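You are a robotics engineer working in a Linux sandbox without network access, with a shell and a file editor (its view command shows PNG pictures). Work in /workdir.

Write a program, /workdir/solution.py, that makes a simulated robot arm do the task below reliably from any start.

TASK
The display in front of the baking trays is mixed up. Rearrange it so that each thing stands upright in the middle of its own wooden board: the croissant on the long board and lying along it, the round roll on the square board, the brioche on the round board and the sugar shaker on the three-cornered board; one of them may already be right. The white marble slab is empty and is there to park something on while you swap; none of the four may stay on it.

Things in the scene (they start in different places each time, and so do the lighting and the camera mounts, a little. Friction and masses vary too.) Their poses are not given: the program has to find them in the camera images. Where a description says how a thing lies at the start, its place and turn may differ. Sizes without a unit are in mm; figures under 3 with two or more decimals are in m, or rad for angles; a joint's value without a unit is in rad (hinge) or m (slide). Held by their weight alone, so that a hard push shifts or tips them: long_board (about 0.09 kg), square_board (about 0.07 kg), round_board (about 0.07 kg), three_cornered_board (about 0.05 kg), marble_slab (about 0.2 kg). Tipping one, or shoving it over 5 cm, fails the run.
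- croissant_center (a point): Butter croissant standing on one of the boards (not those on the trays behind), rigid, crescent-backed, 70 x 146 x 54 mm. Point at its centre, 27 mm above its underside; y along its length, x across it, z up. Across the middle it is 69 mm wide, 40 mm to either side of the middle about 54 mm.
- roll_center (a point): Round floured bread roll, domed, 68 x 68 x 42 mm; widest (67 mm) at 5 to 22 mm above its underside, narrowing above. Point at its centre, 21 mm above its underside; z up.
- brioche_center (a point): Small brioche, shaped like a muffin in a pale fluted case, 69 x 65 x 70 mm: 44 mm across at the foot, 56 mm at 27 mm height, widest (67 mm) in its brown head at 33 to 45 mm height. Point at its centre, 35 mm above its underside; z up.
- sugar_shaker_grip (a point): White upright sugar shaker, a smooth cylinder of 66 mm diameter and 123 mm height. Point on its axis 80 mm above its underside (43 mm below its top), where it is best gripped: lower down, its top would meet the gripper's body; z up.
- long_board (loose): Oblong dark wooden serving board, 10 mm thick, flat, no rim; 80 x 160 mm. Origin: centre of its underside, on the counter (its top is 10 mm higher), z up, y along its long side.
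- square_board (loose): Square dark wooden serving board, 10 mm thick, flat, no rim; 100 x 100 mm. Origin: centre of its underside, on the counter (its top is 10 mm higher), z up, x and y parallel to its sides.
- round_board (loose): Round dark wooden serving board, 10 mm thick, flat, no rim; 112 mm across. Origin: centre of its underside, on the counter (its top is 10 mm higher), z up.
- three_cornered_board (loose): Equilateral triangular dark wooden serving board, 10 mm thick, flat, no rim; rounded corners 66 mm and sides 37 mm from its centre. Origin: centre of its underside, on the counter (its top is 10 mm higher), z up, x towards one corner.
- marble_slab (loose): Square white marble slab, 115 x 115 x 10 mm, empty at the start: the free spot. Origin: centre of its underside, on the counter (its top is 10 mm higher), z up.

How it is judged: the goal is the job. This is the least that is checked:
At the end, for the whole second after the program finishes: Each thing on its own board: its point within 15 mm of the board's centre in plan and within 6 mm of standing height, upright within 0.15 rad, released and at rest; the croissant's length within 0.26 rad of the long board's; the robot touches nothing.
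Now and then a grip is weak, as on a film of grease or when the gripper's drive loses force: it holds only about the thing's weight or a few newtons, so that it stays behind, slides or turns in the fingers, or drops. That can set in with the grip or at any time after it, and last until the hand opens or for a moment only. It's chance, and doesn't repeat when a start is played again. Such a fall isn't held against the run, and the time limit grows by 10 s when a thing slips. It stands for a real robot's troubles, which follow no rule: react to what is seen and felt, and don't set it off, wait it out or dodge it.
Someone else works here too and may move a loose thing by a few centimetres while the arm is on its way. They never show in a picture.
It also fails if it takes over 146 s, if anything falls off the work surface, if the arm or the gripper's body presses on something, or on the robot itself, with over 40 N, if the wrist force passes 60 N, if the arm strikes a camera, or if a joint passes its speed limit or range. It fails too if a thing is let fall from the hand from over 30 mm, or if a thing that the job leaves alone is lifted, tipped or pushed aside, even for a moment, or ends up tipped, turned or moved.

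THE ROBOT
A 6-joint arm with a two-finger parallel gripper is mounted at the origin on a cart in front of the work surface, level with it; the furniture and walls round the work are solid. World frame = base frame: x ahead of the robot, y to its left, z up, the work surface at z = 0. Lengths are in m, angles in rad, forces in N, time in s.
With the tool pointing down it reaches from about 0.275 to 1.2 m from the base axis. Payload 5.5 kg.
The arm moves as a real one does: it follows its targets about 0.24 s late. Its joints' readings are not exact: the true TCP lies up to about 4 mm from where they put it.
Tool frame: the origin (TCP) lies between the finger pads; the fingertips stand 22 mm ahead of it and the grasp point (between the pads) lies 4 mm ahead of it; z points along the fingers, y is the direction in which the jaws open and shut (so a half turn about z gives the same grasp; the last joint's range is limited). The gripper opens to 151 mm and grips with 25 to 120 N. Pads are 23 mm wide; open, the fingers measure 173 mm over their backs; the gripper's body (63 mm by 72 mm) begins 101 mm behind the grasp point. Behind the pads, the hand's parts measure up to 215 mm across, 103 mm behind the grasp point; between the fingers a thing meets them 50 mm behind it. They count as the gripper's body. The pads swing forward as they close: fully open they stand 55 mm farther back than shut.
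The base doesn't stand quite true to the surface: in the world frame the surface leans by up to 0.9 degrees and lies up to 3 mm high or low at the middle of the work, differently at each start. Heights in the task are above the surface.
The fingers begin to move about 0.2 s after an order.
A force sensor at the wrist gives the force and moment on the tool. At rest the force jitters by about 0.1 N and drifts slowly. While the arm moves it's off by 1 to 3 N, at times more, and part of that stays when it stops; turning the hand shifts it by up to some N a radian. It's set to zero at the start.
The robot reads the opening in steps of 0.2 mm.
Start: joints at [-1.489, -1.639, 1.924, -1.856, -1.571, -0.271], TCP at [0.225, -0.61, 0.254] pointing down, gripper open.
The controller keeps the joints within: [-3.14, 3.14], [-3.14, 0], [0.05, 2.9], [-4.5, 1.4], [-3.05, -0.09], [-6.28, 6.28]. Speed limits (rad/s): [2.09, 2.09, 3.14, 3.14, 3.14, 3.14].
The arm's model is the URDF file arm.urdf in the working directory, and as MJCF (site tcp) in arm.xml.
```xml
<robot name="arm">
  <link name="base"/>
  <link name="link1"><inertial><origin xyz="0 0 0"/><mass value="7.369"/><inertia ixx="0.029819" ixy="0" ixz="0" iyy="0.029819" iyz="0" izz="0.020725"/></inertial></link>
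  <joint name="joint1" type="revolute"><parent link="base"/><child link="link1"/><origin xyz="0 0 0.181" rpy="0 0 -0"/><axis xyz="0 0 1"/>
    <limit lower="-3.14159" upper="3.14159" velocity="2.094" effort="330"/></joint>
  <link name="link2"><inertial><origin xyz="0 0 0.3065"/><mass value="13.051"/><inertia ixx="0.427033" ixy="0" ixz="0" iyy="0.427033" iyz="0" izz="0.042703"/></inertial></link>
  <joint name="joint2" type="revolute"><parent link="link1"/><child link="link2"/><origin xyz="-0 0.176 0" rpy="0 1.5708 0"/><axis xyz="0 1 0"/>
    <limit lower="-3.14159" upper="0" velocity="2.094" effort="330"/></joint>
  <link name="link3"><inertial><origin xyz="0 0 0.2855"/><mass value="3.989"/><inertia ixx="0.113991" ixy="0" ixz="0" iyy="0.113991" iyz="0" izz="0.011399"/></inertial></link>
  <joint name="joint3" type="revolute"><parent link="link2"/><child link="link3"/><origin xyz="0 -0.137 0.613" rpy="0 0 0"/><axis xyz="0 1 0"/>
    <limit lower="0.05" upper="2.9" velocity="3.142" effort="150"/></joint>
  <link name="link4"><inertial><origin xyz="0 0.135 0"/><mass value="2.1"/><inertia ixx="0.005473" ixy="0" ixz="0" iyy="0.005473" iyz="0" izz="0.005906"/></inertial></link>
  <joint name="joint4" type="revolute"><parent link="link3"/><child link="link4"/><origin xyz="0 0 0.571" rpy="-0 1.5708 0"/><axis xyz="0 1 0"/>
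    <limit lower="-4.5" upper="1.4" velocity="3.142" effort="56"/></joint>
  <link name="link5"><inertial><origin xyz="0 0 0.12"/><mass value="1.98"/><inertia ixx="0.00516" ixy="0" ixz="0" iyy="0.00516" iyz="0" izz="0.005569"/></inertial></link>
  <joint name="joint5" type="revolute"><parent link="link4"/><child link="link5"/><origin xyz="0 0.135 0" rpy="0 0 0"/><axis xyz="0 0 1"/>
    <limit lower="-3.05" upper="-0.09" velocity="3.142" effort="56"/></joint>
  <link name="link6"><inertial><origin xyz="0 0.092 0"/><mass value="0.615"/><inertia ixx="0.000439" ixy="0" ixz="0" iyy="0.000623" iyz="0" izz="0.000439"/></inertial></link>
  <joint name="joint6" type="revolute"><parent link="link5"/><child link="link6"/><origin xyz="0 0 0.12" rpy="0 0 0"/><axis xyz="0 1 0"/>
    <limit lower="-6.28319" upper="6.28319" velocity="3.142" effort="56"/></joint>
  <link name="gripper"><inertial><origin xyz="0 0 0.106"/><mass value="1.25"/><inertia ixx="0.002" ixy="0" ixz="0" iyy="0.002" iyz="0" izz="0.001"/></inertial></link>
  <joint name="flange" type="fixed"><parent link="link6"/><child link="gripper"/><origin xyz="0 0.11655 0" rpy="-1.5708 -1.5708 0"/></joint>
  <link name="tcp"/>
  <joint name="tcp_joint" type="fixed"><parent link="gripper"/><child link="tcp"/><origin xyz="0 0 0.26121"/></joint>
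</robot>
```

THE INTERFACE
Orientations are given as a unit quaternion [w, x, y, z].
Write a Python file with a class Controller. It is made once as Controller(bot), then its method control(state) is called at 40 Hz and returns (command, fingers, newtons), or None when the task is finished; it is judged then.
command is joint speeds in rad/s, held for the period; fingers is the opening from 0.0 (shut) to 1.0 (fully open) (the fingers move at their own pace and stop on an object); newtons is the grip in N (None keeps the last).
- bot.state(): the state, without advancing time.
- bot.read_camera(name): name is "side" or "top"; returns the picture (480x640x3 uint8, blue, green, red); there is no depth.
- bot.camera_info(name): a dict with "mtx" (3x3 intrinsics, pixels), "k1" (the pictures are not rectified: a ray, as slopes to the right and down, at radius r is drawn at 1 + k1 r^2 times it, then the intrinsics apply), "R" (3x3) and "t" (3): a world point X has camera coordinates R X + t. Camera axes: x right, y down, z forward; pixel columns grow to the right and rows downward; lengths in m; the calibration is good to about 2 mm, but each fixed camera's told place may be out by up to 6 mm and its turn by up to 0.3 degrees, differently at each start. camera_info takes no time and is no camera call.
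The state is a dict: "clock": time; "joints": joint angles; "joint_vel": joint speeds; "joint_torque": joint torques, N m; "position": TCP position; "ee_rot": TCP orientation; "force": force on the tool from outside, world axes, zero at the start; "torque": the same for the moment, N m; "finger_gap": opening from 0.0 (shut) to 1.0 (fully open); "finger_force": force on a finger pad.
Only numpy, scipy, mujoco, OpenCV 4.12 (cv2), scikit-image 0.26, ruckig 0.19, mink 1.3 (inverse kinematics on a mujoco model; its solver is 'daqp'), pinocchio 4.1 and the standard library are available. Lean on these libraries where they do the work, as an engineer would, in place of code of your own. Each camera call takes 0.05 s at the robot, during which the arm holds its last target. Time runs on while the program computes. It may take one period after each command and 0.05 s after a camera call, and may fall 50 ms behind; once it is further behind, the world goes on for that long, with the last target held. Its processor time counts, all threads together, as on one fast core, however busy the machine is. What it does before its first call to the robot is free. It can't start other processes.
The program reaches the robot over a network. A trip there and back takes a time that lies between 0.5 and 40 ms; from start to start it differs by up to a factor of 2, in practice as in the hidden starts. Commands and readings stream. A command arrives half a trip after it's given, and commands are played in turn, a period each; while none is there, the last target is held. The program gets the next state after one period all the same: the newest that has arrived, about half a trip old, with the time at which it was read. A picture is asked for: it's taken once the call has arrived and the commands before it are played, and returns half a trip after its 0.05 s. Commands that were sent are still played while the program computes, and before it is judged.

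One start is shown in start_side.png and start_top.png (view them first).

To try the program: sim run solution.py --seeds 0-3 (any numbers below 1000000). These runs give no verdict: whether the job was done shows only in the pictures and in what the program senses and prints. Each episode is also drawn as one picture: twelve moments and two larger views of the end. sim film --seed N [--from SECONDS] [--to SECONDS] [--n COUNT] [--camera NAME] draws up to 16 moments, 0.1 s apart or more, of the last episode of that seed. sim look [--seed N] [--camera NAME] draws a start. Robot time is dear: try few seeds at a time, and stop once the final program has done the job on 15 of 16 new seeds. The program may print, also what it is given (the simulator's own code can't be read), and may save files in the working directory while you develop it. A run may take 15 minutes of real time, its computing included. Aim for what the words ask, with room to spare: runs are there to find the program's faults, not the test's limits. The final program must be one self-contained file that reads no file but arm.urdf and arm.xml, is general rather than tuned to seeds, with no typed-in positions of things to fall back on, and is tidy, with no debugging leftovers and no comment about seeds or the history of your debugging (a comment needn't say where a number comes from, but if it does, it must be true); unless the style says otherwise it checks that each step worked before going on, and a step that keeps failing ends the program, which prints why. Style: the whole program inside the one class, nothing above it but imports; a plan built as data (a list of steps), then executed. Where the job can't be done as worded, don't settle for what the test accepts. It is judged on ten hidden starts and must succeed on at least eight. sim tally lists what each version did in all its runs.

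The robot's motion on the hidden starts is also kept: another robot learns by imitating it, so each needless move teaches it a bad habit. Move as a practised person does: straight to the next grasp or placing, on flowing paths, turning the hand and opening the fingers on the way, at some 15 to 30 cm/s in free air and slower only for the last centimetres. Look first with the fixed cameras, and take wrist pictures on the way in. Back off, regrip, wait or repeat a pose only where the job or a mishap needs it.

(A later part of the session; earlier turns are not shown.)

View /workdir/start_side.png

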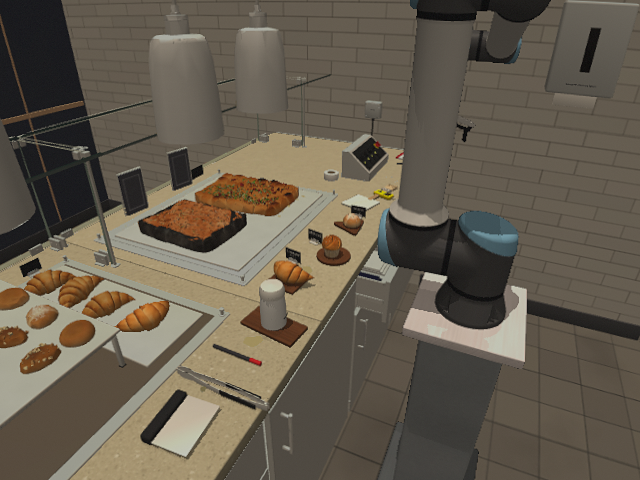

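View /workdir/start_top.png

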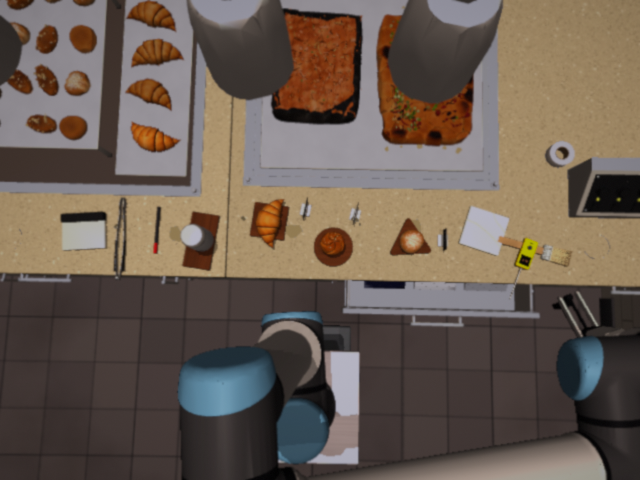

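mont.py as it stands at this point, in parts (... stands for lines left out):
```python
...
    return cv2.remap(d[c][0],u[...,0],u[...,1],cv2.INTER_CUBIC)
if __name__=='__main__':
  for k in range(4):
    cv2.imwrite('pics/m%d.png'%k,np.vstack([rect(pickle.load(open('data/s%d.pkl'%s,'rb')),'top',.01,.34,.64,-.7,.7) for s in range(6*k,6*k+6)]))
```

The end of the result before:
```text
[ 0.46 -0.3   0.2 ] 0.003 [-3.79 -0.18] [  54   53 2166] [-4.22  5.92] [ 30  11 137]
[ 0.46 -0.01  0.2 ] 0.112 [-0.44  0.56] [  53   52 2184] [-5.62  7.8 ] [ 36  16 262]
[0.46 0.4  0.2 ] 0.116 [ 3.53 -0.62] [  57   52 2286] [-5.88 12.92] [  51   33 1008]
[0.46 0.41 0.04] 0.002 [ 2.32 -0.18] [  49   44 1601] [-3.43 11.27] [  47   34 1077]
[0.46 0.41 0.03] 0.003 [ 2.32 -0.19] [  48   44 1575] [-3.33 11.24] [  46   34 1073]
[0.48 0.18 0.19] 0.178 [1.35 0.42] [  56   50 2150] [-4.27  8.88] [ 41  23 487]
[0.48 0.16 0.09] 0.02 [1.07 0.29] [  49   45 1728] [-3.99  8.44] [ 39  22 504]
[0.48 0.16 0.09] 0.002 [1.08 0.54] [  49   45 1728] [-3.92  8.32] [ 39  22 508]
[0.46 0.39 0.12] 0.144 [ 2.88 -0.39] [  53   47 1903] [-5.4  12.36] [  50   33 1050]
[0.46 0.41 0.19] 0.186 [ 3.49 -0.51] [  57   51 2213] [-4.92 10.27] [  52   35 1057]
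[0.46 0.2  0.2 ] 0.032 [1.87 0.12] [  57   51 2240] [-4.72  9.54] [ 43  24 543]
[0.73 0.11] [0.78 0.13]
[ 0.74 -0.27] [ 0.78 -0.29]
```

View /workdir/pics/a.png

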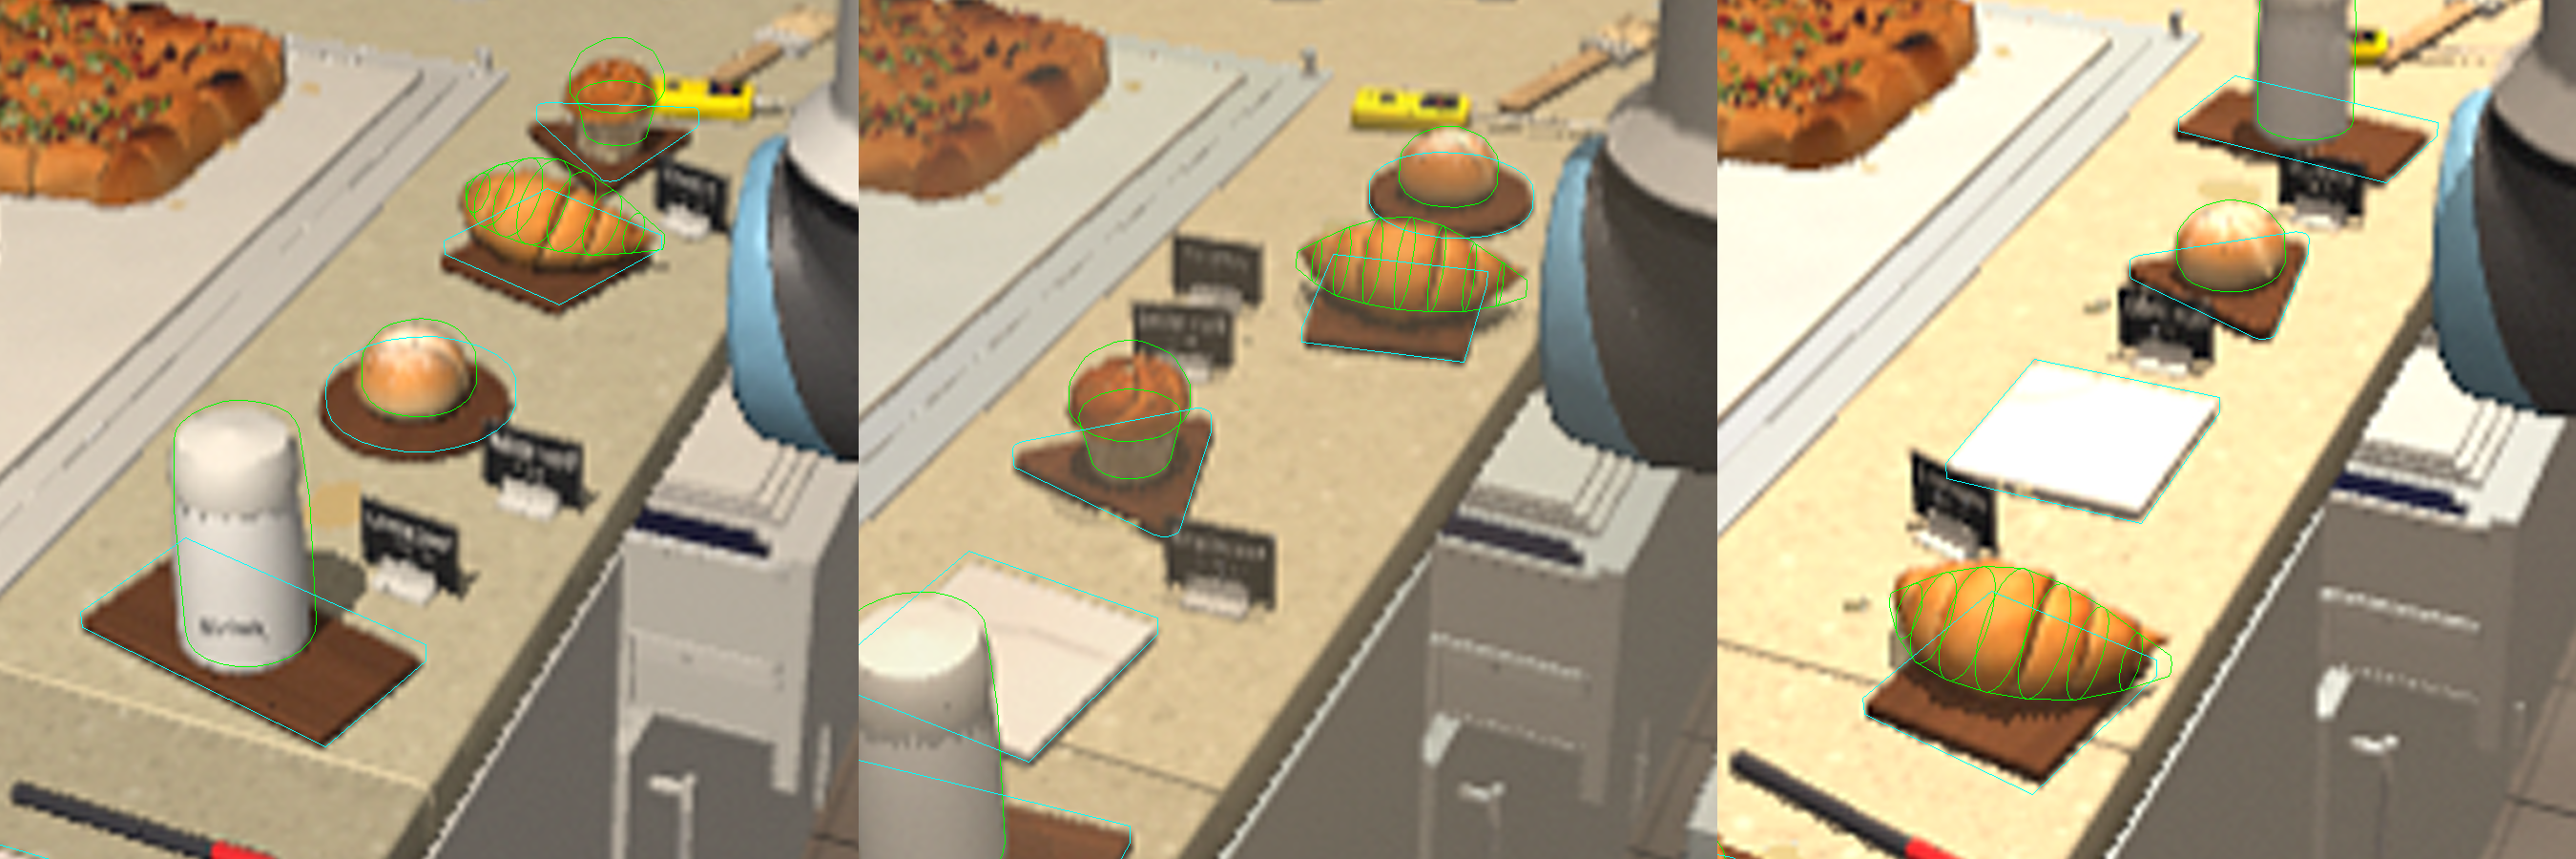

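```bash
cd /workdir; cat > solution.py <<'E'
from types import SimpleNamespace

import cv2
import mink
import mujoco
import numpy as np
import ruckig
from scipy.optimize import least_squares, linear_sum_assignment
from scipy.signal import lfilter
from scipy.spatial.transform import Rotation


class Controller:
    """Puts each of four things on its own board, parking one on the slab to make room.

    Bodies are found by matching their projected outlines to the colours in the two fixed
    cameras, and are followed in later pictures. A plan (a list of steps) is built from that
    scene and run as a generator that advances by one control period at each yield.

    A body's pose is (x, y, yaw); the hand's is (x, y, z, direction of the jaws).
    """

    # ---- The job ----
    HOME = {"croissant": "long", "roll": "square", "brioche": "round", "shaker": "triangle"}
    CENTRED, ALIGNED = 0.011, 0.19      # a thing within these limits counts as in place
    TRIES = 4                           # of one thing's transfer
    TIME_LIMIT = 146.0

    # ---- Shapes; the outline tables are in mm ----
    BOARD = 0.010
    HEIGHT = {"croissant": 0.054, "roll": 0.042, "brioche": 0.070, "shaker": 0.123}
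    PROFILE = {     # round things: (height, radius) rings of each differently coloured part
        "roll": {"roll": [(0, 31), (5, 33.5), (22, 33), (32, 26), (39, 14), (42, 3)]},
        "brioche": {"case": [(0, 22), (27, 28)],
                    "head": [(28, 29), (33, 33), (45, 32), (57, 24), (66, 12), (70, 3)]},
        "shaker": {"white": [(0, 33), (25, 33), (80, 30), (113, 30), (123, 16)]},
    }
    CRESCENT = [    # half of the croissant in sections: y, centre x, half width, centre z, half height
        (0, 0, 34.5, 27, 27), (20, 1, 32, 25, 25), (40, 5, 26, 21, 20), (58, 14, 15, 18, 13), (73, 25, 3, 15, 3)]
    SYMMETRY = {"long": np.pi, "square": np.pi / 2, "triangle": 2 * np.pi / 3, "slab": np.pi / 2,
                "croissant": 2 * np.pi}
    TAG_RADIUS, TAG_HEIGHT = 0.028, 0.050       # the price tags between the boards
    STRIP = ((0.34, 0.62), (-0.58, 0.58))       # the free strip of counter that is searched

    # ---- Colours relative to the counter: log R/G, log G/B, their spreads, highest log G ----
    PAINT = {
        "counter": [(0.0, 0.0, 0.04, 0.06, 0.5)],
        "wood": [(0.50, 0.33, 0.08, 0.12, -0.7)],
        "white": [(-0.07, -0.22, 0.06, 0.08, 1.0)],
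        "crust": [(0.46, 0.80, 0.10, 0.22, 0.4)],
        "head": [(0.57, 0.85, 0.10, 0.22, 0.0)],
        "case": [(0.10, 0.07, 0.06, 0.08, 0.2)],
        "roll": [(0.31, 0.36, 0.07, 0.15, 0.5), (0.10, 0.0, 0.08, 0.12, 0.8)],
    }
    PEDESTAL = 6.0      # added to pixel values before taking logarithms

    # ---- The robot ----
    DT, LAG = 0.025, 0.24
    SPAN = 0.151                        # full opening
    OPENING, GRIP = 0.094, 30.0
    GRIP_HEIGHT = {"croissant": 0.024, "roll": 0.024, "brioche": 0.037, "shaker": 0.084}   # TCP over underside
    SPEED, RISE_SPEED, DOWN_SPEED, CREEP_SPEED = 0.28, 0.22, 0.14, 0.025
    MARGIN = 0.018                      # clearance kept in free air
    CAP = np.array([0.0, -0.039, 0.120])        # the blue cap above the hand, in the frame of link5
    # Expected size of the errors: shift and turn of each camera; height and slopes of the surface.
    ERROR_SIZE = np.array(([0.0035] * 3 + [0.003] * 3) * 2 + [0.0025, 0.008, 0.008])

    def __init__(self, bot):
        cv2.setNumThreads(1)
        self.shapes = self.build_shapes()
        model = mujoco.MjModel.from_xml_path("arm.xml")
        self.target, self.arm = mink.Configuration(model), mink.Configuration(model)
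        self.task = mink.FrameTask("tcp", "site", position_cost=1.0, orientation_cost=1.0)
        self.limits = [mink.ConfigurationLimit(model),
                       mink.VelocityLimit(model, {f"joint{i}": 1.8 for i in range(1, 7)})]

        self.bot = bot
        self.state = bot.state()
        self.target.update(self.state["joints"])
        self.hand = self.measured_hand()        # the pose that the arm is being told to take
        self.start_yaw = self.hand[3]
        self.queue = np.zeros((0, 4))           # its changes in the coming periods
        self.opening = self.SPAN
        self.held = None

        self.told = {cam: bot.camera_info(cam) for cam in ("top", "side")}
        self.set_errors(np.zeros(len(self.ERROR_SIZE)))
        self.pairs, self.caps, self.touches = [], [], []    # observations that calibrate those errors
        self.veil = {cam: 0.0 for cam in self.told}
        self.poses, self.tags = {}, []
        self.job = self.run()

    def control(self, state):
        self.state = state
        if next(self.job, "finished") == "finished":
            return None
        if len(self.queue):
            self.hand, self.queue = self.hand + self.queue[0], self.queue[1:]
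        turn = mink.SO3.from_rpy_radians(np.pi, 0.0, self.hand[3] + np.pi / 2)
        self.task.set_target(mink.SE3.from_rotation_and_translation(turn, self.hand[:3]))
        speeds = mink.solve_ik(self.target, [self.task], self.DT, "daqp", damping=1e-9, limits=self.limits)
        self.target.integrate_inplace(speeds, self.DT)
        return speeds, self.opening / self.SPAN, self.GRIP

    # ------------------------------------------------------------------ the plan

    def run(self):
        """Surveys the scene, then executes the plan; after a failed step it looks and plans again."""
        if not self.survey():
            print("Stopped: could not make out the four things, their boards and the slab.")
            return
        actions = {"pick": self.pick, "place": self.place, "check": self.check}
        failures = {}
        plan = self.make_plan()
        while plan:
            step = plan.pop(0)
            fault = yield from actions[step[0]](*step[1:])
            if fault:
                print(f"{self.state['clock']:.1f} s, {' '.join(step)}: {fault}")
                failures[step[:2]] = failures.get(step[:2], 0) + 1
                if failures[step[:2]] >= self.TRIES:
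                    print("Stopped: that step keeps failing.")
                    return
                plan = self.make_plan()
        print("Done: each thing stands on its own board.")

    def make_plan(self):
        """The steps that finish the job with the least travel."""
        spots = {name: self.poses[name][:2] for name in self.HOME}
        todo = [name for name in self.HOME if not self.in_place(name)]
        _, moves = self.best_moves(self.hand[:2], spots, todo)
        return [(action, *move) for move in moves for action in ("pick", "place")] + [("check",)]

    def best_moves(self, start, spots, todo):
        """Searches all orders of moves; returns the length of the shortest and its (thing, board) list."""
        def is_free(board, name):
            return all(np.linalg.norm(spots[other] - self.poses[board][:2]) > 0.08
                       for other in spots if other != name)

        if not todo:
            return 0.0, []
        moves = [(name, self.HOME[name]) for name in todo if is_free(self.HOME[name], name)]
        if not moves and is_free("slab", None):
            # The white shaker would be hard to see on the white slab.
            moves = [(name, "slab") for name in todo if name != "shaker"]
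        options = [(np.inf, [])]
        for name, board in moves:
            end = self.poses[board][:2]
            left = [other for other in todo if other != name or board == "slab"]
            rest, later = self.best_moves(end, {**spots, name: end}, left)
            way = np.linalg.norm(spots[name] - start) + np.linalg.norm(end - spots[name])
            options.append((way + rest, [(name, board)] + later))
        return min(options)

    def in_place(self, name):
        off = self.poses[name] - self.poses[self.HOME[name]]
        return np.hypot(*off[:2]) < self.CENTRED and (name != "croissant" or abs(self.wrap(off[2])) < self.ALIGNED)

    # ------------------------------------------------------------------ the steps
    # Each is a generator that returns None if it worked, or else what went wrong.

    def pick(self, name, board):
        jaws = self.choose_jaws(name, board)

        def grasp():
            pose = self.poses[name]
            z = self.surface(pose) + self.BOARD + self.GRIP_HEIGHT[name]
            return np.r_[pose[:2], z, self.nearest_yaw(pose[2] if name == "croissant" else jaws)]

        above = self.HEIGHT[name] - self.GRIP_HEIGHT[name] + self.finger_reach(self.OPENING) + self.MARGIN
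        self.travel(grasp() + [0, 0, above, 0], name)
        yield from self.approach(grasp, above, name)
        self.add_stroke([0, 0, grasp()[2] - self.goal()[2], 0], self.DOWN_SPEED, self.ticks_until_lined_up())
        rest_force = self.state["force"][2]
        while len(self.queue) or self.state["position"][2] - self.hand[2] > 0.004:
            if self.state["force"][2] - rest_force > 9.0:
                self.halt()
                yield from self.stand_back()
                return "the fingers met something on the way down"
            yield

        self.opening = 0.0
        yield
        self.look("top")
        for _ in range(self.ticks(1.2)):
            if self.state["finger_force"] > 0.7 * self.GRIP or self.gap() < 0.04:
                break
            yield
        yield from self.wait(0.05)
        if not 0.052 < self.gap() < 0.078:
            width = self.gap()
            yield from self.let_go()
            yield from self.stand_back()
            return f"the fingers closed to {1000 * width:.0f} mm"
        hand, pose = self.measured_hand(), self.poses.pop(name)
        self.held = SimpleNamespace(name=name, width=self.gap(), start=hand, turn=pose[2] - hand[3],
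                                    height=hand[2] - self.surface(hand) - self.BOARD)

    def place(self, name, board):
        held = self.held

        def setting():
            pose = self.poses[board]
            jaws = self.nearest_yaw(pose[2] - held.turn) if (name, board) == ("croissant", "long") else held.start[3]
            return np.r_[pose[:2], self.surface(pose) + self.BOARD + held.height, jaws]

        def lost():
            return self.gap() < held.width - 0.008

        above = 0.045
        self.travel(setting() + [0, 0, above, 0], name)
        yield from self.approach(setting, above, board, lost)
        if not lost():
            yield from self.touch_down(setting()[2], lost)
        hand, dropped = self.measured_hand(), lost()
        self.halt()
        self.poses[name] = np.r_[hand[:2], hand[3] + held.turn]
        yield from self.let_go()
        if dropped:
            yield from self.stand_back()
            return "it slipped from the fingers"
        if abs(hand[2] - setting()[2]) < 0.012:
            self.touches.append((held.start[:3], hand[:3]))
        self.look("side")
        if np.linalg.norm(self.poses[name][:2] - self.poses[board][:2]) > 0.02:
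            yield from self.stand_back()
            return "it is not where it was meant to go"

    def check(self):
        yield from self.stand_back()
        wrong = [name for name in self.HOME if not self.in_place(name)]
        if wrong:
            return "not in place: " + ", ".join(wrong)

    def approach(self, aim, above, watched, abort=lambda: False):
        """Follows the queued path towards aim(), taking pictures on the way and steering by them."""
        for cam, ahead in (("top", 1.1), ("side", 0.2)):
            if cam == "top" and self.caps and len(self.queue) < self.ticks(1.8):
                continue
            while len(self.queue) > self.ticks(ahead):
                if abort():
                    return
                if not self.held and self.state["position"][2] > 0.08:
                    self.opening = self.OPENING
                yield
            self.look(cam)
            self.add_stroke(aim() + [0, 0, above, 0] - self.goal(), self.SPEED)

    def touch_down(self, expected, abort):
        """Lowers the held thing, slowly at the last, until the wrist feels the board."""
        self.add_stroke([0, 0, expected + 0.010 - self.goal()[2], 0], self.DOWN_SPEED, self.ticks_until_lined_up())
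        self.add_stroke([0, 0, -0.030, 0], self.CREEP_SPEED, max(len(self.queue) - self.ticks(0.15), 0))
        forces = [self.state["force"][2]]
        while len(self.queue) and not abort() and forces[-1] - np.median(forces[-20:]) < 4.0:
            yield
            forces.append(self.state["force"][2])

    def let_go(self):
        self.opening = self.OPENING - 0.008
        self.held = None
        for _ in range(self.ticks(1.2)):
            if self.gap() > self.opening - 0.012:
                break
            yield

    def stand_back(self):
        """Lifts the hand out of the top camera's way and looks at the whole display."""
        self.travel(np.r_[self.STRIP[0][0], self.hand[1], 0.19, self.hand[3]], None)
        while len(self.queue):
            yield
        yield from self.wait(self.LAG)
        self.look("top")

    # ------------------------------------------------------------------ motion

    def ticks(self, seconds):
        return round(seconds / self.DT)

    def wait(self, seconds):
        for _ in range(self.ticks(seconds)):
            yield

    @staticmethod
    def wrap(angle):
        """The angle modulo a half turn, nearest to zero."""
        return (angle + np.pi / 2) % np.pi - np.pi / 2

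    def nearest_yaw(self, jaws):
        """The hand's yaw for that direction of the jaws, with least turning and no winding up."""
        yaw = self.goal()[3] + self.wrap(jaws - self.goal()[3])
        return yaw - np.pi * np.trunc((yaw - self.start_yaw) / (1.5 * np.pi))

    def gap(self):
        return self.state["finger_gap"] * self.SPAN

    @staticmethod
    def finger_reach(gap):
        """How far the fingertips stand ahead of the TCP; they swing on links about 80 mm long."""
        return 0.022 - 0.080 + np.sqrt(0.080 ** 2 - (gap / 2) ** 2)

    def measured_hand(self):
        jaws = Rotation.from_quat(self.state["ee_rot"], scalar_first=True).apply([0, 1, 0])
        yaw = np.arctan2(jaws[1], jaws[0])
        if hasattr(self, "hand"):
            yaw = self.hand[3] + self.wrap(yaw - self.hand[3])
        return np.r_[self.state["position"], yaw]

    def goal(self):
        return self.hand + self.queue.sum(axis=0)

    def halt(self):
        """Drops the queued motion and makes the place where the arm is its target."""
        self.queue = np.tile((self.measured_hand() - self.hand) / 2, (2, 1))

    def ticks_until_lined_up(self):
        """When the queued sideways motion will be all but over."""
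        left = np.cumsum((self.queue[::-1] * [1, 1, 0, 0.07]), axis=0)
        return int(np.sum(np.linalg.norm(left, axis=1) > 0.003))

    def stroke(self, change, speed):
        """A smooth straight motion from rest to rest, as the change of pose in each period."""
        change = np.asarray(change, float)
        length = max(np.linalg.norm(change[:3]), 0.2 * abs(change[3]))
        if length < 1e-5:
            return np.zeros((0, 4))
        ask, profile = ruckig.InputParameter(1), ruckig.Trajectory(1)
        ask.current_position, ask.target_position = [0.0], [length]
        ask.max_velocity, ask.max_acceleration, ask.max_jerk = [speed], [0.9], [6.0]
        ruckig.Ruckig(1).calculate(ask, profile)
        times = np.linspace(0, profile.duration, int(profile.duration / self.DT) + 2)
        return np.outer(np.diff([profile.at_time(t)[0][0] for t in times]) / length, change)

    @staticmethod
    def overlay(*timed):
        """The sum of (delay, stroke) pairs."""
        total = np.zeros((max(delay + len(stroke) for delay, stroke in timed), 4))
        for delay, stroke in timed:
            total[delay:delay + len(stroke)] += stroke
        return total

    def add_stroke(self, change, speed, delay=0):
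        self.queue = self.overlay((0, self.queue), (delay, self.stroke(change, speed)))

    def travel(self, end, name):
        """Queues a rise, a crossing and a descent to `end`, overlapped as far as the obstacles allow."""
        start = self.goal()
        obstacles = self.obstacles()
        across = self.stroke((end - start) * [1, 1, 0, 1], self.SPEED)
        wanted = np.minimum(self.MARGIN, self.clearance(np.array([start, end]), obstacles).min(axis=0) - 0.002)

        def is_clear(path):
            # Tags are taken to stand anywhere but right at the path's ends.
            away = np.minimum(*(np.linalg.norm(path[:, :2] - p[:2], axis=1) for p in (start, end))) > 0.02
            low = path[:, 2] + self.hand_discs()[:, 3].min() - self.surface(path.T) < self.TAG_HEIGHT + 0.010
            return not (away & low).any() and (self.clearance(path, obstacles) >= wanted).all()

        def followed(*timed):
            path = np.cumsum(self.overlay(*timed, (0, np.zeros((len(across) + 50, 4)))), axis=0)
            keep = np.exp(-2 * self.DT / self.LAG)
            return start + lfilter([(1 - keep) ** 2], [1, -2 * keep, keep ** 2], path, axis=0)[::2]

        line = np.linspace(start, end, 60)
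        for height in np.arange(end[2], 0.32, 0.01):
            line[:, 2] = height
            if is_clear(line):
                break
        height += 0.004
        if start[2] > height:
            self.queue = self.overlay((0, self.queue), (0, self.stroke([0, 0, height - start[2], 0], 0.08)))
            start = np.r_[start[:2], height, start[3]]
        up = self.stroke([0, 0, height - start[2], 0], self.RISE_SPEED)
        down = self.stroke([0, 0, end[2] - height, 0], self.RISE_SPEED)
        lead = next((n for n in range(0, len(up) + 8, 2) if is_clear(followed((0, up), (n, across)))), len(up) + 8)
        over = lead + len(across)
        sink = next((n for n in range(max(over - len(down), len(up) - 4, 0), over + 8, 2)
                     if is_clear(followed((0, up), (lead, across), (n, down)))), over + 8)
        self.queue = self.overlay((0, self.queue), (0, up), (lead, across), (sink, down))

    def thing_discs(self, name):
        """Upright cylinders that enclose a thing: x, y, radius, height."""
        if name == "croissant":
            return np.array([(0, 0, 35, 54), (6, 32, 30, 46), (6, -32, 30, 46),
                             (19, 60, 15, 32), (19, -60, 15, 32)]) / 1000
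        return np.array([(0, 0, 0.034, self.HEIGHT[name])])

    def obstacles(self):
        """Upright cylinders round all that stands on the counter: x, y, radius, top."""
        rows = [(*tag, self.TAG_RADIUS, self.surface(tag) + self.TAG_HEIGHT) for tag in self.tags]
        for name in self.HOME.keys() & self.poses.keys():
            pose, discs = self.poses[name], self.thing_discs(name)
            rows += list(np.c_[self.turned(discs[:, :2], pose[2]) + pose[:2], discs[:, 2],
                               discs[:, 3] + self.BOARD + self.surface(pose)])
        return np.array(rows)

    def hand_discs(self):
        """Upright cylinders round the fingers, their knuckles and the load: x (along the jaws), y, radius, bottom."""
        gap = self.held.width if self.held else self.OPENING
        tips = -self.finger_reach(gap)
        rows = [(side * (gap / 2 + out), y, radius, tips + up) for side in (-1, 1) for y in (-0.006, 0.006)
                for out, radius, up in ((0.006, 0.007, 0.0), (0.018, 0.014, 0.04))]
        rows.append((0, 0, 0.036, 0.046))
        if self.held:
            discs = self.thing_discs(self.held.name)
            rows += [(*xy, radius, -self.held.height)
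                     for xy, radius in zip(self.turned(discs[:, :2], self.held.turn), discs[:, 2])]
        return np.array(rows)

    def clearance(self, path, obstacles):
        """The hand's distance from each obstacle (columns) at each pose (rows), sideways or upwards."""
        discs = self.hand_discs()
        spots = (path[:, [0]] + 1j * path[:, [1]]) + np.exp(1j * path[:, [3]]) * (discs[:, 0] + 1j * discs[:, 1])
        beside = (np.abs(spots[..., None] - (obstacles[:, 0] + 1j * obstacles[:, 1]))
                  - discs[:, [2]] - obstacles[:, 2])
        above = (path[:, [2]] + discs[:, 3])[..., None] - obstacles[:, 3]
        return np.maximum(beside, above).min(axis=1)

    def choose_jaws(self, name, board):
        """The direction of the jaws that leaves room both at the thing and at its board, with little turning."""
        turns = np.linspace(-np.pi / 2, np.pi / 2, 25)
        obstacles = self.obstacles()
        obstacles = obstacles[np.linalg.norm(obstacles[:, :2] - self.poses[name][:2], axis=1) > 0.01]
        room = np.full(len(turns), 0.035)
        for pose in (self.poses[name], self.poses[board]):
            z = self.surface(pose) + self.BOARD + self.GRIP_HEIGHT[name]
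            hands = np.c_[np.tile([*pose[:2], z], (len(turns), 1)), self.goal()[3] + turns]
            room = np.minimum(room, self.clearance(hands, obstacles).min(axis=1))
        return self.goal()[3] + turns[np.argmax(room - 0.005 * np.abs(turns))]

    # ------------------------------------------------------------------ geometry and calibration

    @staticmethod
    def turned(points, yaw):
        """Points (rows of x, y or x, y, z) turned about the vertical."""
        c, s, n = np.cos(yaw), np.sin(yaw), points.shape[1]
        return points @ np.array([[c, s, 0], [-s, c, 0], [0, 0, 1]])[:n, :n]

    def build_shapes(self):
        """Each body as (paint, points) pairs of convex parts, with z = 0 at the top of the boards."""
        angles = np.linspace(0, 2 * np.pi, 24, endpoint=False)
        circle = np.c_[np.cos(angles), np.sin(angles)]
        box = np.array([(1, 1), (-1, 1), (-1, -1), (1, -1)])

        def stack(layers):
            return np.vstack([np.c_[points, np.full(len(points), z)] for z, points in layers]) / 1000

        shapes = {name: [(paint, stack((z, radius * circle) for z, radius in rings))
                         for paint, rings in parts.items()] for name, parts in self.PROFILE.items()}
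        sections = [np.c_[x + w * circle[:, 0], np.full(len(circle), side * y), z + h * circle[:, 1]] / 1000
                    for side, rows in ((-1, self.CRESCENT[:0:-1]), (1, self.CRESCENT)) for y, x, w, z, h in rows]
        shapes["croissant"] = [("crust", np.vstack(sections[i:j])) for i, j in ((0, 4), (2, 7), (5, 9))]
        plates = {"long": box * (40, 80), "square": box * 50, "round": circle * 56, "slab": box * 57.5,
                  "triangle": np.vstack([58 * corner + 8 * circle for corner in circle[::8]])}
        for name, edge in plates.items():
            shapes[name] = [("white" if name == "slab" else "wood", stack([(-10, edge), (0, edge)]))]
        return shapes

    def set_errors(self, errors):
        """Applies an estimate of the cameras' and the surface's errors."""
        self.errors, self.cameras = errors, {}
        for (cam, told), error in zip(self.told.items(), errors[:12].reshape(2, 6)):
            self.cameras[cam] = SimpleNamespace(
                eye=error[:3] - told["R"].T @ told["t"], R=told["R"] @ cv2.Rodrigues(error[3:])[0],
                focal=np.diag(told["mtx"])[:2], centre=told["mtx"][:2, 2], k1=told["k1"])

    def surface(self, place):
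        """The counter's height at (x, y, ...)."""
        height, slope_x, slope_y = self.errors[12:]
        return height + slope_x * (place[0] - np.mean(self.STRIP[0])) + slope_y * place[1]

    def project(self, cam, points):
        camera = self.cameras[cam]
        local = (points - camera.eye) @ camera.R.T
        slopes = local[..., :2] / local[..., 2:]
        return slopes * (1 + camera.k1 * (slopes ** 2).sum(-1, keepdims=True)) * camera.focal + camera.centre

    def unproject(self, cam, pixels, heights):
        """The points seen at those pixels that lie at those heights above the counter."""
        camera = self.cameras[cam]
        slopes = drawn = (np.atleast_2d(pixels) - camera.centre) / camera.focal
        for _ in range(3):
            slopes = drawn / (1 + camera.k1 * (slopes ** 2).sum(-1, keepdims=True))
        rays = np.c_[slopes, np.ones(len(slopes))] @ camera.R
        along = (self.surface(camera.eye) + heights - camera.eye[2]) / (rays @ np.r_[-self.errors[13:], 1])
        return camera.eye + rays * along[:, None]

    def mid_height(self, name):
        return self.BOARD + self.shapes[name][-1][1][:, 2].mean()

    def pixel_of(self, cam, name, pose):
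        return self.project(cam, np.r_[pose[:2], self.surface(pose) + self.mid_height(name)])

    def calibrate(self):
        """Fits the errors to bodies seen by both cameras, sightings of the wrist's cap and heights felt."""
        pairs, caps, touches = np.array(self.pairs), np.array(self.caps), np.array(self.touches)

        def misfit(scaled):
            self.set_errors(scaled * self.ERROR_SIZE)
            rows = [scaled]
            if len(pairs):
                points = self.unproject("top", pairs[:, :2], pairs[:, 4])
                rows.append((self.project("side", points) - pairs[:, 2:4]) / 0.6)
            if len(caps):
                rows.append((self.project("top", caps[:, :3]) - caps[:, 3:5]) / caps[:, 5:])
            if len(touches):
                rows.append(np.diff(touches[..., 2].T - self.surface(touches.T), axis=0) / 0.0015)
            return np.concatenate([row.ravel() for row in rows])

        pixels = {name: self.pixel_of("top", name, pose) for name, pose in self.poses.items()}
        fit = least_squares(misfit, self.errors / self.ERROR_SIZE, loss="huber", f_scale=2.0, max_nfev=4)
        self.set_errors(fit.x * self.ERROR_SIZE)
        for name, pixel in pixels.items():
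            self.poses[name][:2] = self.unproject("top", pixel, self.mid_height(name))[0, :2]

    def sight_cap(self, view):
        """Notes where the top camera sees the blue cap on the wrist, whose place the joints give."""
        point = self.arm.get_transform_frame_to_world("link5", "body").apply(self.CAP)
        expected = self.project("top", point)
        corner = np.maximum(np.rint(expected).astype(int) - 50, 0)
        patch = view.raw[corner[1]:corner[1] + 100, corner[0]:corner[0] + 100].astype(float)
        blue = (patch[..., 0] - patch[..., 2] > 0.1 * patch[..., 0] + 12).astype("u1")
        _, _, stats, centres = cv2.connectedComponentsWithStats(blue)
        area = np.pi * (0.0435 * self.cameras["top"].focal[0] / (self.cameras["top"].eye[2] - point[2])) ** 2
        for size, centre in zip(stats[1:, cv2.CC_STAT_AREA], centres[1:] + corner):
            if 0.8 < size / area < 1.25 and np.linalg.norm(centre - expected) < 15:
                self.caps.append((*point, *centre, 1.0 + 3.0 * np.abs(self.state["joint_vel"][:3]).max()))
                self.calibrate()

    # ------------------------------------------------------------------ pictures

    def take(self, cam):
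        raw = self.bot.read_camera(cam)
        self.state = self.bot.state()
        self.arm.update(self.state["joints"])
        return self.develop(cam, raw)

    def develop(self, cam, raw):
        """A picture's colours as log ratios, which shadows hardly change, relative to the counter's."""
        light = cv2.max(raw.astype("f4") - self.veil[cam], 0.0) + self.PEDESTAL
        colour = cv2.transform(cv2.log(light), np.array([[0, -1, 1], [-1, 1, 0], [0, 1, 0]], "f4"))
        cols, rows = np.rint(self.project(cam, self.strip_grid(0.015)[2:-2, 4:-4].reshape(-1, 3))).astype(int).T
        counter = np.median(colour[rows, cols], axis=0)
        return SimpleNamespace(cam=cam, raw=raw, light=light, colour=colour - counter, counter=counter,
                               arm=self.arm_outlines(cam))

    def strip_grid(self, step):
        (x0, x1), (y0, y1) = self.STRIP
        return np.mgrid[x0:x1:step, y0:y1:step, 0:1][..., 0].transpose(1, 2, 0)

    def remove_glare(self, view, sites):
        """Measures the grey veil of glare at each board, from how washed out the wood looks."""
        redness = np.exp(0.6 + view.counter[0])
        veil = (redness * view.light[..., 1] - view.light[..., 2]) / (redness - 1) - self.PEDESTAL
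        rows, cols = np.mgrid[:veil.shape[0], :veil.shape[1]].astype("f4")
        total = weights = 0.0
        for site in sites:
            edge = self.outlines(view.cam, "round", site)[0][1]
            wood = cv2.fillConvexPoly(np.zeros(veil.shape, "u1"), edge.astype("i4"), 1) > 0
            wood &= view.colour[..., 0] >= 0.4 * np.percentile(view.colour[wood, 0], 90)
            wood &= view.light[..., 2] <= np.percentile(view.light[wood, 2], 25)
            col, row = edge.mean(axis=0)
            weight = ((cols - col) ** 2 + (rows - row) ** 2 + 400) ** -2
            total, weights = total + weight * np.median(veil[wood]), weights + weight
        self.veil[view.cam] = np.dstack([total / weights] * 3).astype("f4")
        return self.develop(view.cam, view.raw)

    def outlines(self, cam, name, pose, lift=0.0):
        origin = np.r_[pose[:2], self.surface(pose) + self.BOARD + lift]
        return [(paint, cv2.convexHull(self.project(cam, self.turned(points, pose[2]) + origin).astype("f4"))[:, 0])
                for paint, points in self.shapes[name]]

    def arm_outlines(self, cam):
        """Convex outlines that cover the arm, the fingers and the load."""
        tips, half = self.finger_reach(self.gap()), self.gap() / 2
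        rods = [("link2", (0, -0.12, 0), (0, 0.06, 0), 0.095), ("link2", (0, 0, 0), (0, 0, 0.613), 0.07),
                ("link3", (0, 0, 0), (0, 0, 0.571), 0.06), ("link4", (0, -0.03, 0), (0, 0.135, 0), 0.062),
                ("link5", (0, 0, -0.03), (0, 0, 0.12), 0.062), ("link6", (0, -0.03, 0), (0, 0.11, 0), 0.06),
                ("gripper", (0, 0, 0), (0, 0, 0.17), 0.048)]
        for side in (-1, 1):
            knuckle = (0, side * (half + 0.014), 0.261 + tips - 0.055)
            rods += [("gripper", (0, side * 0.015, 0.17), knuckle, 0.024),
                     ("gripper", knuckle, (0, side * (half + 0.006), 0.261 + tips - 0.008), 0.015)]
        camera, angles = self.cameras[cam], np.linspace(0, 2 * np.pi, 12, endpoint=False)
        ring = np.c_[np.cos(angles), np.sin(angles)] @ camera.R[:2]
        outlines = []
        for link, first, last, radius in rods:
            body = self.arm.data.body(link)
            ends = np.array([first, last]) @ body.xmat.reshape(3, 3).T + body.xpos
            points = (ends[:, None] + radius * ring).reshape(-1, 3)
            outlines.append(cv2.convexHull(self.project(cam, points).astype("f4"))[:, 0])
        if self.held:
            hand = self.measured_hand()
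            lift = hand[2] - self.held.height - self.surface(hand) - self.BOARD
            pose = np.r_[hand[:2], hand[3] + self.held.turn]
            outlines += [edge for _, edge in self.outlines(cam, self.held.name, pose, lift)]
        return outlines

    @staticmethod
    def coverage(outlines, corner, size):
        """The share of each pixel of a window that convex outlines cover."""
        fine = np.zeros((3 * size[1], 3 * size[0]), "u1")
        for edge in outlines:
            cv2.fillConvexPoly(fine, np.rint(16 * (3 * (edge - corner) + 1)).astype("i4"), 255, cv2.LINE_8, 4)
        return cv2.resize(fine, tuple(size), interpolation=cv2.INTER_AREA).astype("f4") / 255

    def likeness(self, view, paint, window):
        """Each pixel's log likelihood of showing that paint; dark pixels are noisy and count less."""
        red, yellow, bright = cv2.split(view.colour[window])
        noise = view.light[window] ** -2
        density = 0.0
        for red0, yellow0, red_spread, yellow_spread, brightest in self.PAINT[paint]:
            red_var = red_spread ** 2 + noise[..., 1] + noise[..., 2]
            yellow_var = yellow_spread ** 2 + noise[..., 0] + noise[..., 1]
            misfit = ((red - red0) ** 2 / red_var + (yellow - yellow0) ** 2 / yellow_var
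                      + (np.maximum(bright - brightest, 0) / 0.2) ** 2)
            density = density + np.exp(-misfit / 2) / np.sqrt(red_var * yellow_var)
        return np.log(density / len(self.PAINT[paint]) + (3.0 if paint == "counter" else 1.0))

    def match(self, view, name, guess, reach, yaws, scene):
        """Finds the pose near `guess` at which a body best explains the picture, given the other bodies.

        Returns the pose, the evidence for it (in all, and per visible pixel), how much that exceeds
        the evidence for `guess`, and the share of the body that is in sight.
        """
        cam, eye = view.cam, self.cameras[view.cam].eye
        anchor = self.pixel_of(cam, name, guess)
        shapes = [self.outlines(cam, name, np.r_[guess[:2], yaw]) for yaw in yaws]
        points = np.vstack([edge for shape in shapes for _, edge in shape])
        low = np.floor(points.min(axis=0)).astype(int) - 1
        size = np.ceil(points.max(axis=0)).astype(int) + 2 - low
        slack = np.max([np.abs(self.pixel_of(cam, name, guess[:2] + np.multiply(reach, (1, side))) - anchor)
                        for side in (-1, 1)], axis=0).astype(int) + 2
        first, last = np.maximum(low - slack, 0), np.minimum(low + size + slack, view.raw.shape[1::-1])
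        window = np.s_[first[1]:last[1], first[0]:last[0]]

        def depth(body, pose):
            return np.linalg.norm(pose[:2] - eye[:2]) + (0 if body in self.HOME else 10)

        behind, in_front = self.likeness(view, "counter", window), []
        for other in sorted(scene.keys() - {name}, key=lambda body: -depth(body, scene[body])):
            if np.linalg.norm(scene[other][:2] - guess[:2]) > np.max(reach) + (0.2 if cam == "top" else 0.45):
                continue
            parts = self.outlines(cam, other, scene[other])
            if other in self.HOME and depth(other, scene[other]) < depth(name, guess):
                in_front += [edge for _, edge in parts]
                continue
            for paint in dict(parts):
                share = self.coverage([edge for p, edge in parts if p == paint], first, last - first)
                if share.any():
                    behind += share * (self.likeness(view, paint, window) - behind)
        open_view, unhidden = (1 - cv2.dilate(self.coverage(edges, first, last - first), np.ones((3, 3)))
                               for edges in (view.arm, in_front + view.arm))
        gains = {paint: (np.clip(self.likeness(view, paint, window) - behind, -2, 2) * unhidden).astype("f4")
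                 for paint in dict(shapes[0])}

        scores, masks = [], []
        for shape in shapes:
            score = mask = 0.0
            for paint in reversed(gains):
                part = self.coverage([edge for p, edge in shape if p == paint], low, size) * (1 - mask)
                score, mask = score + cv2.matchTemplate(gains[paint], part, cv2.TM_CCORR), mask + part
            scores.append(score)
            masks.append(mask)
        scores = np.array(scores)
        at_guess = np.clip(np.r_[len(yaws) // 2, (low - first)[::-1]], 0, np.array(scores.shape) - 1)
        scores[tuple(at_guess)] += 0.01
        best = np.array(np.unravel_index(scores.argmax(), scores.shape))
        peak = best.astype(float)
        for axis, step in enumerate(np.eye(3, dtype=int)):
            if 0 < best[axis] < scores.shape[axis] - 1:
                before, top, after = (scores[tuple(best + k * step)] for k in (-1, 0, 1))
                peak[axis] += (before - after) / 2 / min(before - 2 * top + after, -1e-6)
        mask, spot = masks[best[0]], np.s_[best[1]:best[1] + size[1], best[2]:best[2] + size[0]]
        visible = max((mask * unhidden[spot]).sum(), 1.0)
        xy = self.unproject(cam, anchor + first - low + peak[:0:-1], self.mid_height(name))[0, :2]
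        return SimpleNamespace(
            pose=np.r_[xy, np.interp(peak[0], np.arange(len(yaws)), yaws)], total=scores.max(),
            score=scores.max() / visible, lead=(scores.max() - scores[tuple(at_guess)]) / visible,
            seen=visible / mask.sum(), clear=(mask * open_view[spot]).sum() / mask.sum())

    def all_yaws(self, name):
        return np.arange(0, self.SYMMETRY.get(name, 0.1), 0.17)

    def refine(self, view, name, scene, reach=0.010, steps=1):
        turns = 0.08 * np.arange(-steps, steps + 1) if name in self.SYMMETRY else np.zeros(1)
        return self.match(view, name, scene[name], reach, scene[name][2] + turns, scene)

    # ------------------------------------------------------------------ the scene

    def survey(self):
        """Finds every body in the first pictures and brings the two cameras into agreement."""
        top, side = self.take("top"), self.take("side")
        sites = self.find_sites(top)
        top, side = self.remove_glare(top, sites), self.remove_glare(side, sites)
        poses = self.poses
        for names in (list(self.HOME), list(self.HOME.values())):
            # Until the boards are known, a round one stands in for the wood under each thing.
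            fits = [[self.match(top, name, site, 0.035, self.all_yaws(name), poses or {"round": site})
                     for site in sites] for name in names]
            for i, j in zip(*linear_sum_assignment([[-fit.total for fit in row] for row in fits])):
                poses[names[i]] = fits[i][j].pose
        middle, half = np.mean(self.STRIP, axis=1), np.diff(self.STRIP)[:, 0] / 2
        poses["slab"] = self.match(top, "slab", np.r_[middle, 0], half - 0.07, self.all_yaws("slab"), poses).pose
        fits = {}
        for name in 2 * list(poses):
            fits[name] = self.refine(top, name, poses, steps=2)
            poses[name] = fits[name].pose
        self.find_tags(top)

        for reach in (0.035, 0.012):
            self.pairs = []
            for name, pose in poses.items():
                fit = self.match(side, name, pose, reach, pose[2:], poses)
                if fit.seen > 0.4 and fit.score > 0.4:
                    self.pairs.append((*self.pixel_of("top", name, pose), *self.pixel_of("side", name, fit.pose),
                                       self.mid_height(name)))
            self.calibrate()
        return all(fit.score > 0.1 for fit in fits.values())

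    def find_sites(self, view):
        """The places of the four largest patches of wood and crust."""
        step = 0.004
        grid = self.strip_grid(step)
        warm = cv2.remap(view.colour, self.project(view.cam, grid).astype("f4"), None, cv2.INTER_LINEAR)[..., 0] > 0.2
        warm = cv2.GaussianBlur(warm.astype("f4"), (0, 0), 0.035 / step, borderType=cv2.BORDER_CONSTANT)
        sites = []
        for _ in self.HOME:
            sites.append(grid[np.unravel_index(warm.argmax(), warm.shape)])
            warm[np.linalg.norm(grid - sites[-1], axis=-1) < 0.095] = 0
        return sites

    def find_tags(self, view):
        """The price tags, by their small white feet."""
        step = 0.002
        grid = self.strip_grid(step)
        white = (self.likeness(view, "white", np.s_[:]) > self.likeness(view, "counter", np.s_[:])).astype("u1")
        for name, pose in self.poses.items():
            for _, edge in self.outlines(view.cam, name, pose):
                cv2.fillConvexPoly(white, np.rint(edge).astype("i4"), 0)
        white = cv2.remap(white, self.project(view.cam, grid).astype("f4"), None, cv2.INTER_NEAREST)
        white = cv2.morphologyEx(white, cv2.MORPH_CLOSE, np.ones((4, 4)))
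        white = cv2.morphologyEx(white, cv2.MORPH_OPEN, np.ones((7, 7)))
        _, _, stats, centres = cv2.connectedComponentsWithStats(white)
        self.tags = [grid[round(row), round(col), :2] for (col, row), area
                     in zip(centres[1:], stats[1:, cv2.CC_STAT_AREA]) if area * step ** 2 < 0.0016]

    def look(self, cam):
        """Takes a picture and updates the poses of the bodies that it shows well enough."""
        view = self.take(cam)
        if cam == "top":
            self.sight_cap(view)
        self.fits = {}
        for name in sorted(self.poses, key=lambda body: body not in self.HOME):
            fit = self.fits[name] = self.refine(view, name, self.poses, 0.05)
            shift = np.linalg.norm(fit.pose[:2] - self.poses[name][:2])
            if fit.score < 0.4:
                continue
            if shift > 0.008 and fit.lead > 0.25 and fit.seen > 0.3:
                self.poses[name] = fit.pose
                self.poses[name] = self.refine(view, name, self.poses, steps=4).pose
            elif cam == "top" and fit.clear > 0.9:
                self.poses[name] = fit.pose
E
cat > devtail.py <<'E'

import pickle, time
Base = Controller
class Controller(Base):
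    def __init__(s, bot):
        s.L=[]; s.P=[]; s.E=[]; s.phase=''
        super().__init__(bot)
    def take(s, cam):
        b=s.state; v=super().take(cam)
        s.P.append(dict(cam=cam,raw=v.raw,before=b,state=s.state,poses={k:p.copy() for k,p in s.poses.items()},errors=s.errors.copy(),held=s.held and dict(vars(s.held)),phase=s.phase))
        return v
    def look(s, cam, *a, **k):
        old={k:p.copy() for k,p in s.poses.items()}; t=time.process_time()
        r=super().look(cam,*a,**k)
        s.P[-1].update(cpu=time.process_time()-t,after={k:p.copy() for k,p in s.poses.items()},errors2=s.errors.copy())
        for n in old:
            if n in s.poses and np.hypot(*(s.poses[n]-old[n])[:2])>.008: print('%.1f %s MOVED %s'%(s.state['clock'],cam,n),((s.poses[n]-old[n])*[1e3,1e3,57.3]).round(0),'hand dist %.0f'%(1e3*np.hypot(*(s.state['position'][:2]-old[n][:2]))))
        return r
    def pick(s,*a):
        s.phase='pick %s %s'%a; r=yield from super().pick(*a); return r
    def place(s,*a):
        s.phase='place %s %s'%a; r=yield from super().place(*a); return r
    def control(s, st):
        t=time.process_time()
        try: r=super().control(st)
        except Exception:
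            import traceback; print(traceback.format_exc()); r=None
        s.L.append((st,s.hand.copy(),s.opening,s.phase,time.process_time()-t,s.held and s.held.width))
        if r is None or (st['clock']>140 and not hasattr(s,'saved')):
            s.saved=1
            n='%d'%abs(s.told['top']['t'][0]*1e9)
            print('ID',n,'end',{k:(((s.poses[k]-s.poses[b])[:2]*1e3).round().astype(int).tolist()) for k,b in s.HOME.items() if k in s.poses},'yaw %.2f'%s.wrap(s.poses.get('croissant',np.zeros(3))[2]-s.poses['long'][2]))
            pickle.dump(dict(L=s.L,P=s.P,told=s.told,veil={c:np.float16(v[...,0]) for c,v in s.veil.items()},tags=s.tags,caps=s.caps,pairs=s.pairs,touches=s.touches,errors=s.errors),open('/workdir/runs/t%s.pkl'%n,'wb'))
        return r
E
mkdir -p runs; cat > go.sh <<'E'
cat solution.py devtail.py > dev.py
sim run dev.py --seeds $1 > out.txt; sed 's/data\//runs\//g' ren.py > ren2.py; python3 ren2.py < out.txt; sed 's/peaks (forces.*limit)//' out.txt
E
cat > off.py <<'E'
import pickle,numpy as np,cv2,time,sys
from solution import Controller
np.set_printoptions(precision=2,suppress=True,linewidth=190)
class Bot:
    def __init__(s,d): s.d=d
    def state(s): return s.d['st']
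    def camera_info(s,c): return s.d[c+'_i']
    def read_camera(s,c): return s.d[c][0]
def draw(c,cam,raw,poses,k=3,arm=()):
    im=cv2.resize(np.clip(raw*1.25,0,255).astype('u1'),None,fx=k,fy=k,interpolation=cv2.INTER_CUBIC)
    pl=lambda q,col:cv2.polylines(im,[np.rint((q+.5)*k-.5).astype('i4')],True,col)
    for n in poses:
        for _,q in c.outlines(cam,n,poses[n]): pl(q,(0,255,0) if n in c.HOME else (255,255,0))
    for q in arm: pl(q,(0,0,255))
    for t in c.tags: cv2.circle(im,tuple((c.project(cam,np.r_[t,0])*k).astype(int)),4,(255,0,255),-1)
    return im
if __name__=='__main__':
  for s in range(24):
    c=Controller(Bot(pickle.load(open('data/s%d.pkl'%s,'rb')))); t=time.time(); ok=c.survey(); t=time.time()-t
    p=np.array(c.pairs); r=c.project('side',c.unproject('top',p[:,:2],p[:,4]))-p[:,2:4]
    t2=time.time(); old={k:v.copy() for k,v in c.poses.items()}; c.look('side'); t2=time.time()-t2
    print(s,ok,'%.2f %.3f'%(t,t2),len(c.tags),len(p),'res',np.abs(r).max(0),r.std(0),'surf',c.errors[12:]*1e3,[(n,np.round((f.pose-old[n])[:2]*1e3).tolist(),round(float(f.lead),2),round(float(f.seen),2)) for n,f in c.fits.items() if np.hypot(*(f.pose-old[n])[:2])>.006 or f.score<.4],[x[1:] for x in c.make_plan()[:1]])
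E
python3 off.py
```

```text
0 True 0.44 0.028 8 7 res [0.58 0.67] [0.29 0.41] surf [-0.89  1.38  7.9 ] [('slab', [-59.0, -31.0], 1.62, 0.09)] [('roll', 'slab')]
1 True 0.39 0.028 17 7 res [0.57 0.99] [0.28 0.64] surf [ 0.26 -2.81  2.78] [('square', [4.0, -4.0], 0.14, 0.36)] [('roll', 'slab')]
2 True 0.38 0.029 13 8 res [0.41 0.75] [0.27 0.44] surf [-0.41 -0.01 11.14] [('triangle', [2.0, 8.0], 0.03, 0.51)] [('brioche', 'slab')]
3 True 0.38 0.028 11 6 res [0.46 0.38] [0.25 0.22] surf [ 0.01  0.39 -2.36] [('triangle', [3.0, 9.0], 0.26, 0.23)] [('roll', 'slab')]
4 True 0.39 0.028 16 9 res [0.94 0.29] [0.62 0.19] surf [ 0.06 -0.29  2.54] [] [('croissant', 'slab')]
5 True 0.38 0.028 7 8 res [0.48 0.82] [0.26 0.53] surf [-0.02  0.45  9.2 ] [('long', [-10.0, -11.0], 0.36, 0.22)] [('roll', 'slab')]
6 True 0.38 0.027 6 7 res [0.37 2.84] [0.26 1.19] surf [ 0.2  -1.29 -7.99] [('shaker', [19.0, -60.0], 0.06, 0.99), ('long', [-14.0, 14.0], 0.99, 0.23), ('round', [-6.0, 4.0], 0.18, 0.4)] [('roll', 'slab')]
7 True 0.38 0.029 4 7 res [0.9  0.42] [0.51 0.32] surf [ 0.22 -1.07  8.82] [('square', [3.0, -9.0], 0.08, 0.4), ('triangle', [-7.0, 6.0], 0.26, 0.21)] [('brioche', 'slab')]
8 True 0.38 0.028 4 8 res [0.98 1.16] [0.53 0.5 ] surf [ 0.62  1.27 -3.81] [('roll', [0.0, 8.0], 0.16, 1.0), ('shaker', [4.0, -7.0], 0.0, 1.0)] [('croissant', 'slab')]
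9 True 0.38 0.029 5 6 res [0.93 1.24] [0.46 0.59] surf [-1.71 -3.35 -3.01] [('croissant', [-2.0, 6.0], 0.12, 1.0), ('slab', [-2.0, 6.0], 0.06, 0.43)] [('croissant', 'slab')]
10 True 0.38 0.027 10 7 res [8.86 5.49] [3.28 2.05] surf [-0.43 -1.34  5.13] [('croissant', [1.0, 7.0], 0.12, 0.52), ('roll', [-24.0, 5.0], 0.12, 1.0), ('square', [11.0, -24.0], 1.29, 0.11), ('round', [4.0, -2.0], 0.07, 0.48), ('triangle', [-9.0, 7.0], 0.4, 0.17)] [('brioche', 'slab')]
11 True 0.40 0.030 5 7 res [0.73 0.69] [0.49 0.4 ] surf [ 0.3  -0.93 -1.69] [] [('roll', 'slab')]
12 True 0.39 0.032 5 7 res [1.51 0.67] [0.64 0.34] surf [-0.2  -0.25 -4.15] [('square', [3.0, -9.0], 0.31, 0.35)] [('croissant', 'slab')]
13 True 0.39 0.029 7 5 res [0.73 0.69] [0.44 0.37] surf [0.25 1.1  2.6 ] [('long', [-6.0, 7.0], 0.4, 0.13)] [('croissant', 'slab')]
14 True 0.39 0.027 7 7 res [0.64 0.57] [0.31 0.28] surf [0.37 0.38 1.81] [('square', [1.0, -18.0], 0.58, 0.29)] [('roll', 'slab')]
15 True 0.39 0.029 10 7 res [0.87 1.13] [0.62 0.68] surf [-0.51  0.12 12.39] [('roll', [-6.0, 7.0], 0.19, 1.0), ('square', [-1.0, -11.0], 0.43, 0.09), ('round', [4.0, -5.0], 0.07, 0.64)] [('croissant', 'slab')]
16 True 0.39 0.029 8 7 res [1.5  0.69] [0.71 0.3 ] surf [ 0.54  0.6  -4.27] [('square', [5.0, -5.0], 0.05, 0.36)] [('croissant', 'slab')]
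17 True 0.38 0.029 13 9 res [0.51 1.35] [0.29 0.62] surf [ 1.29 -0.22  8.28] [('square', [2.0, -9.0], 0.19, 0.4), ('slab', [-1.0, 12.0], 0.09, 0.94)] [('croissant', 'slab')]
18 True 0.38 0.035 4 7 res [0.96 0.91] [0.5  0.51] surf [-0.12  0.34  5.45] [('long', [-8.0, -5.0], 0.32, 0.34), ('square', [3.0, -9.0], 0.25, 0.12)] [('croissant', 'slab')]
19 True 0.38 0.027 4 5 res [0.63 0.54] [0.34 0.33] surf [0.43 0.11 6.34] [('shaker', [26.0, -80.0], 0.1, 0.96), ('long', [-12.0, -3.0], 1.09, 0.02), ('round', [-7.0, -24.0], 0.49, 0.33), ('slab', [105.0, -33.0], 0.35, 1.0)] [('brioche', 'round')]
20 True 0.38 0.029 11 7 res [1.   1.91] [0.64 0.79] surf [ 0.1   1.23 -5.26] [('roll', [2.0, -10.0], 0.16, 0.99)] [('croissant', 'slab')]
21 True 0.39 0.027 7 7 res [0.35 1.03] [0.18 0.47] surf [ 0.15 -1.84  1.22] [] [('croissant', 'slab')]
22 True 0.57 0.044 4 7 res [1.33 0.5 ] [0.75 0.31] surf [-0.44 -0.86  3.29] [('square', [1.0, -8.0], 0.23, 0.26)] [('croissant', 'slab')]
23 True 0.55 0.044 6 6 res [0.67 0.55] [0.41 0.27] surf [-0.33 -0.3  -7.54] [('roll', [1.0, 9.0], 0.16, 0.29), ('round', [-2.0, -15.0], 0.59, 0.05)] [('roll', 'slab')]
```

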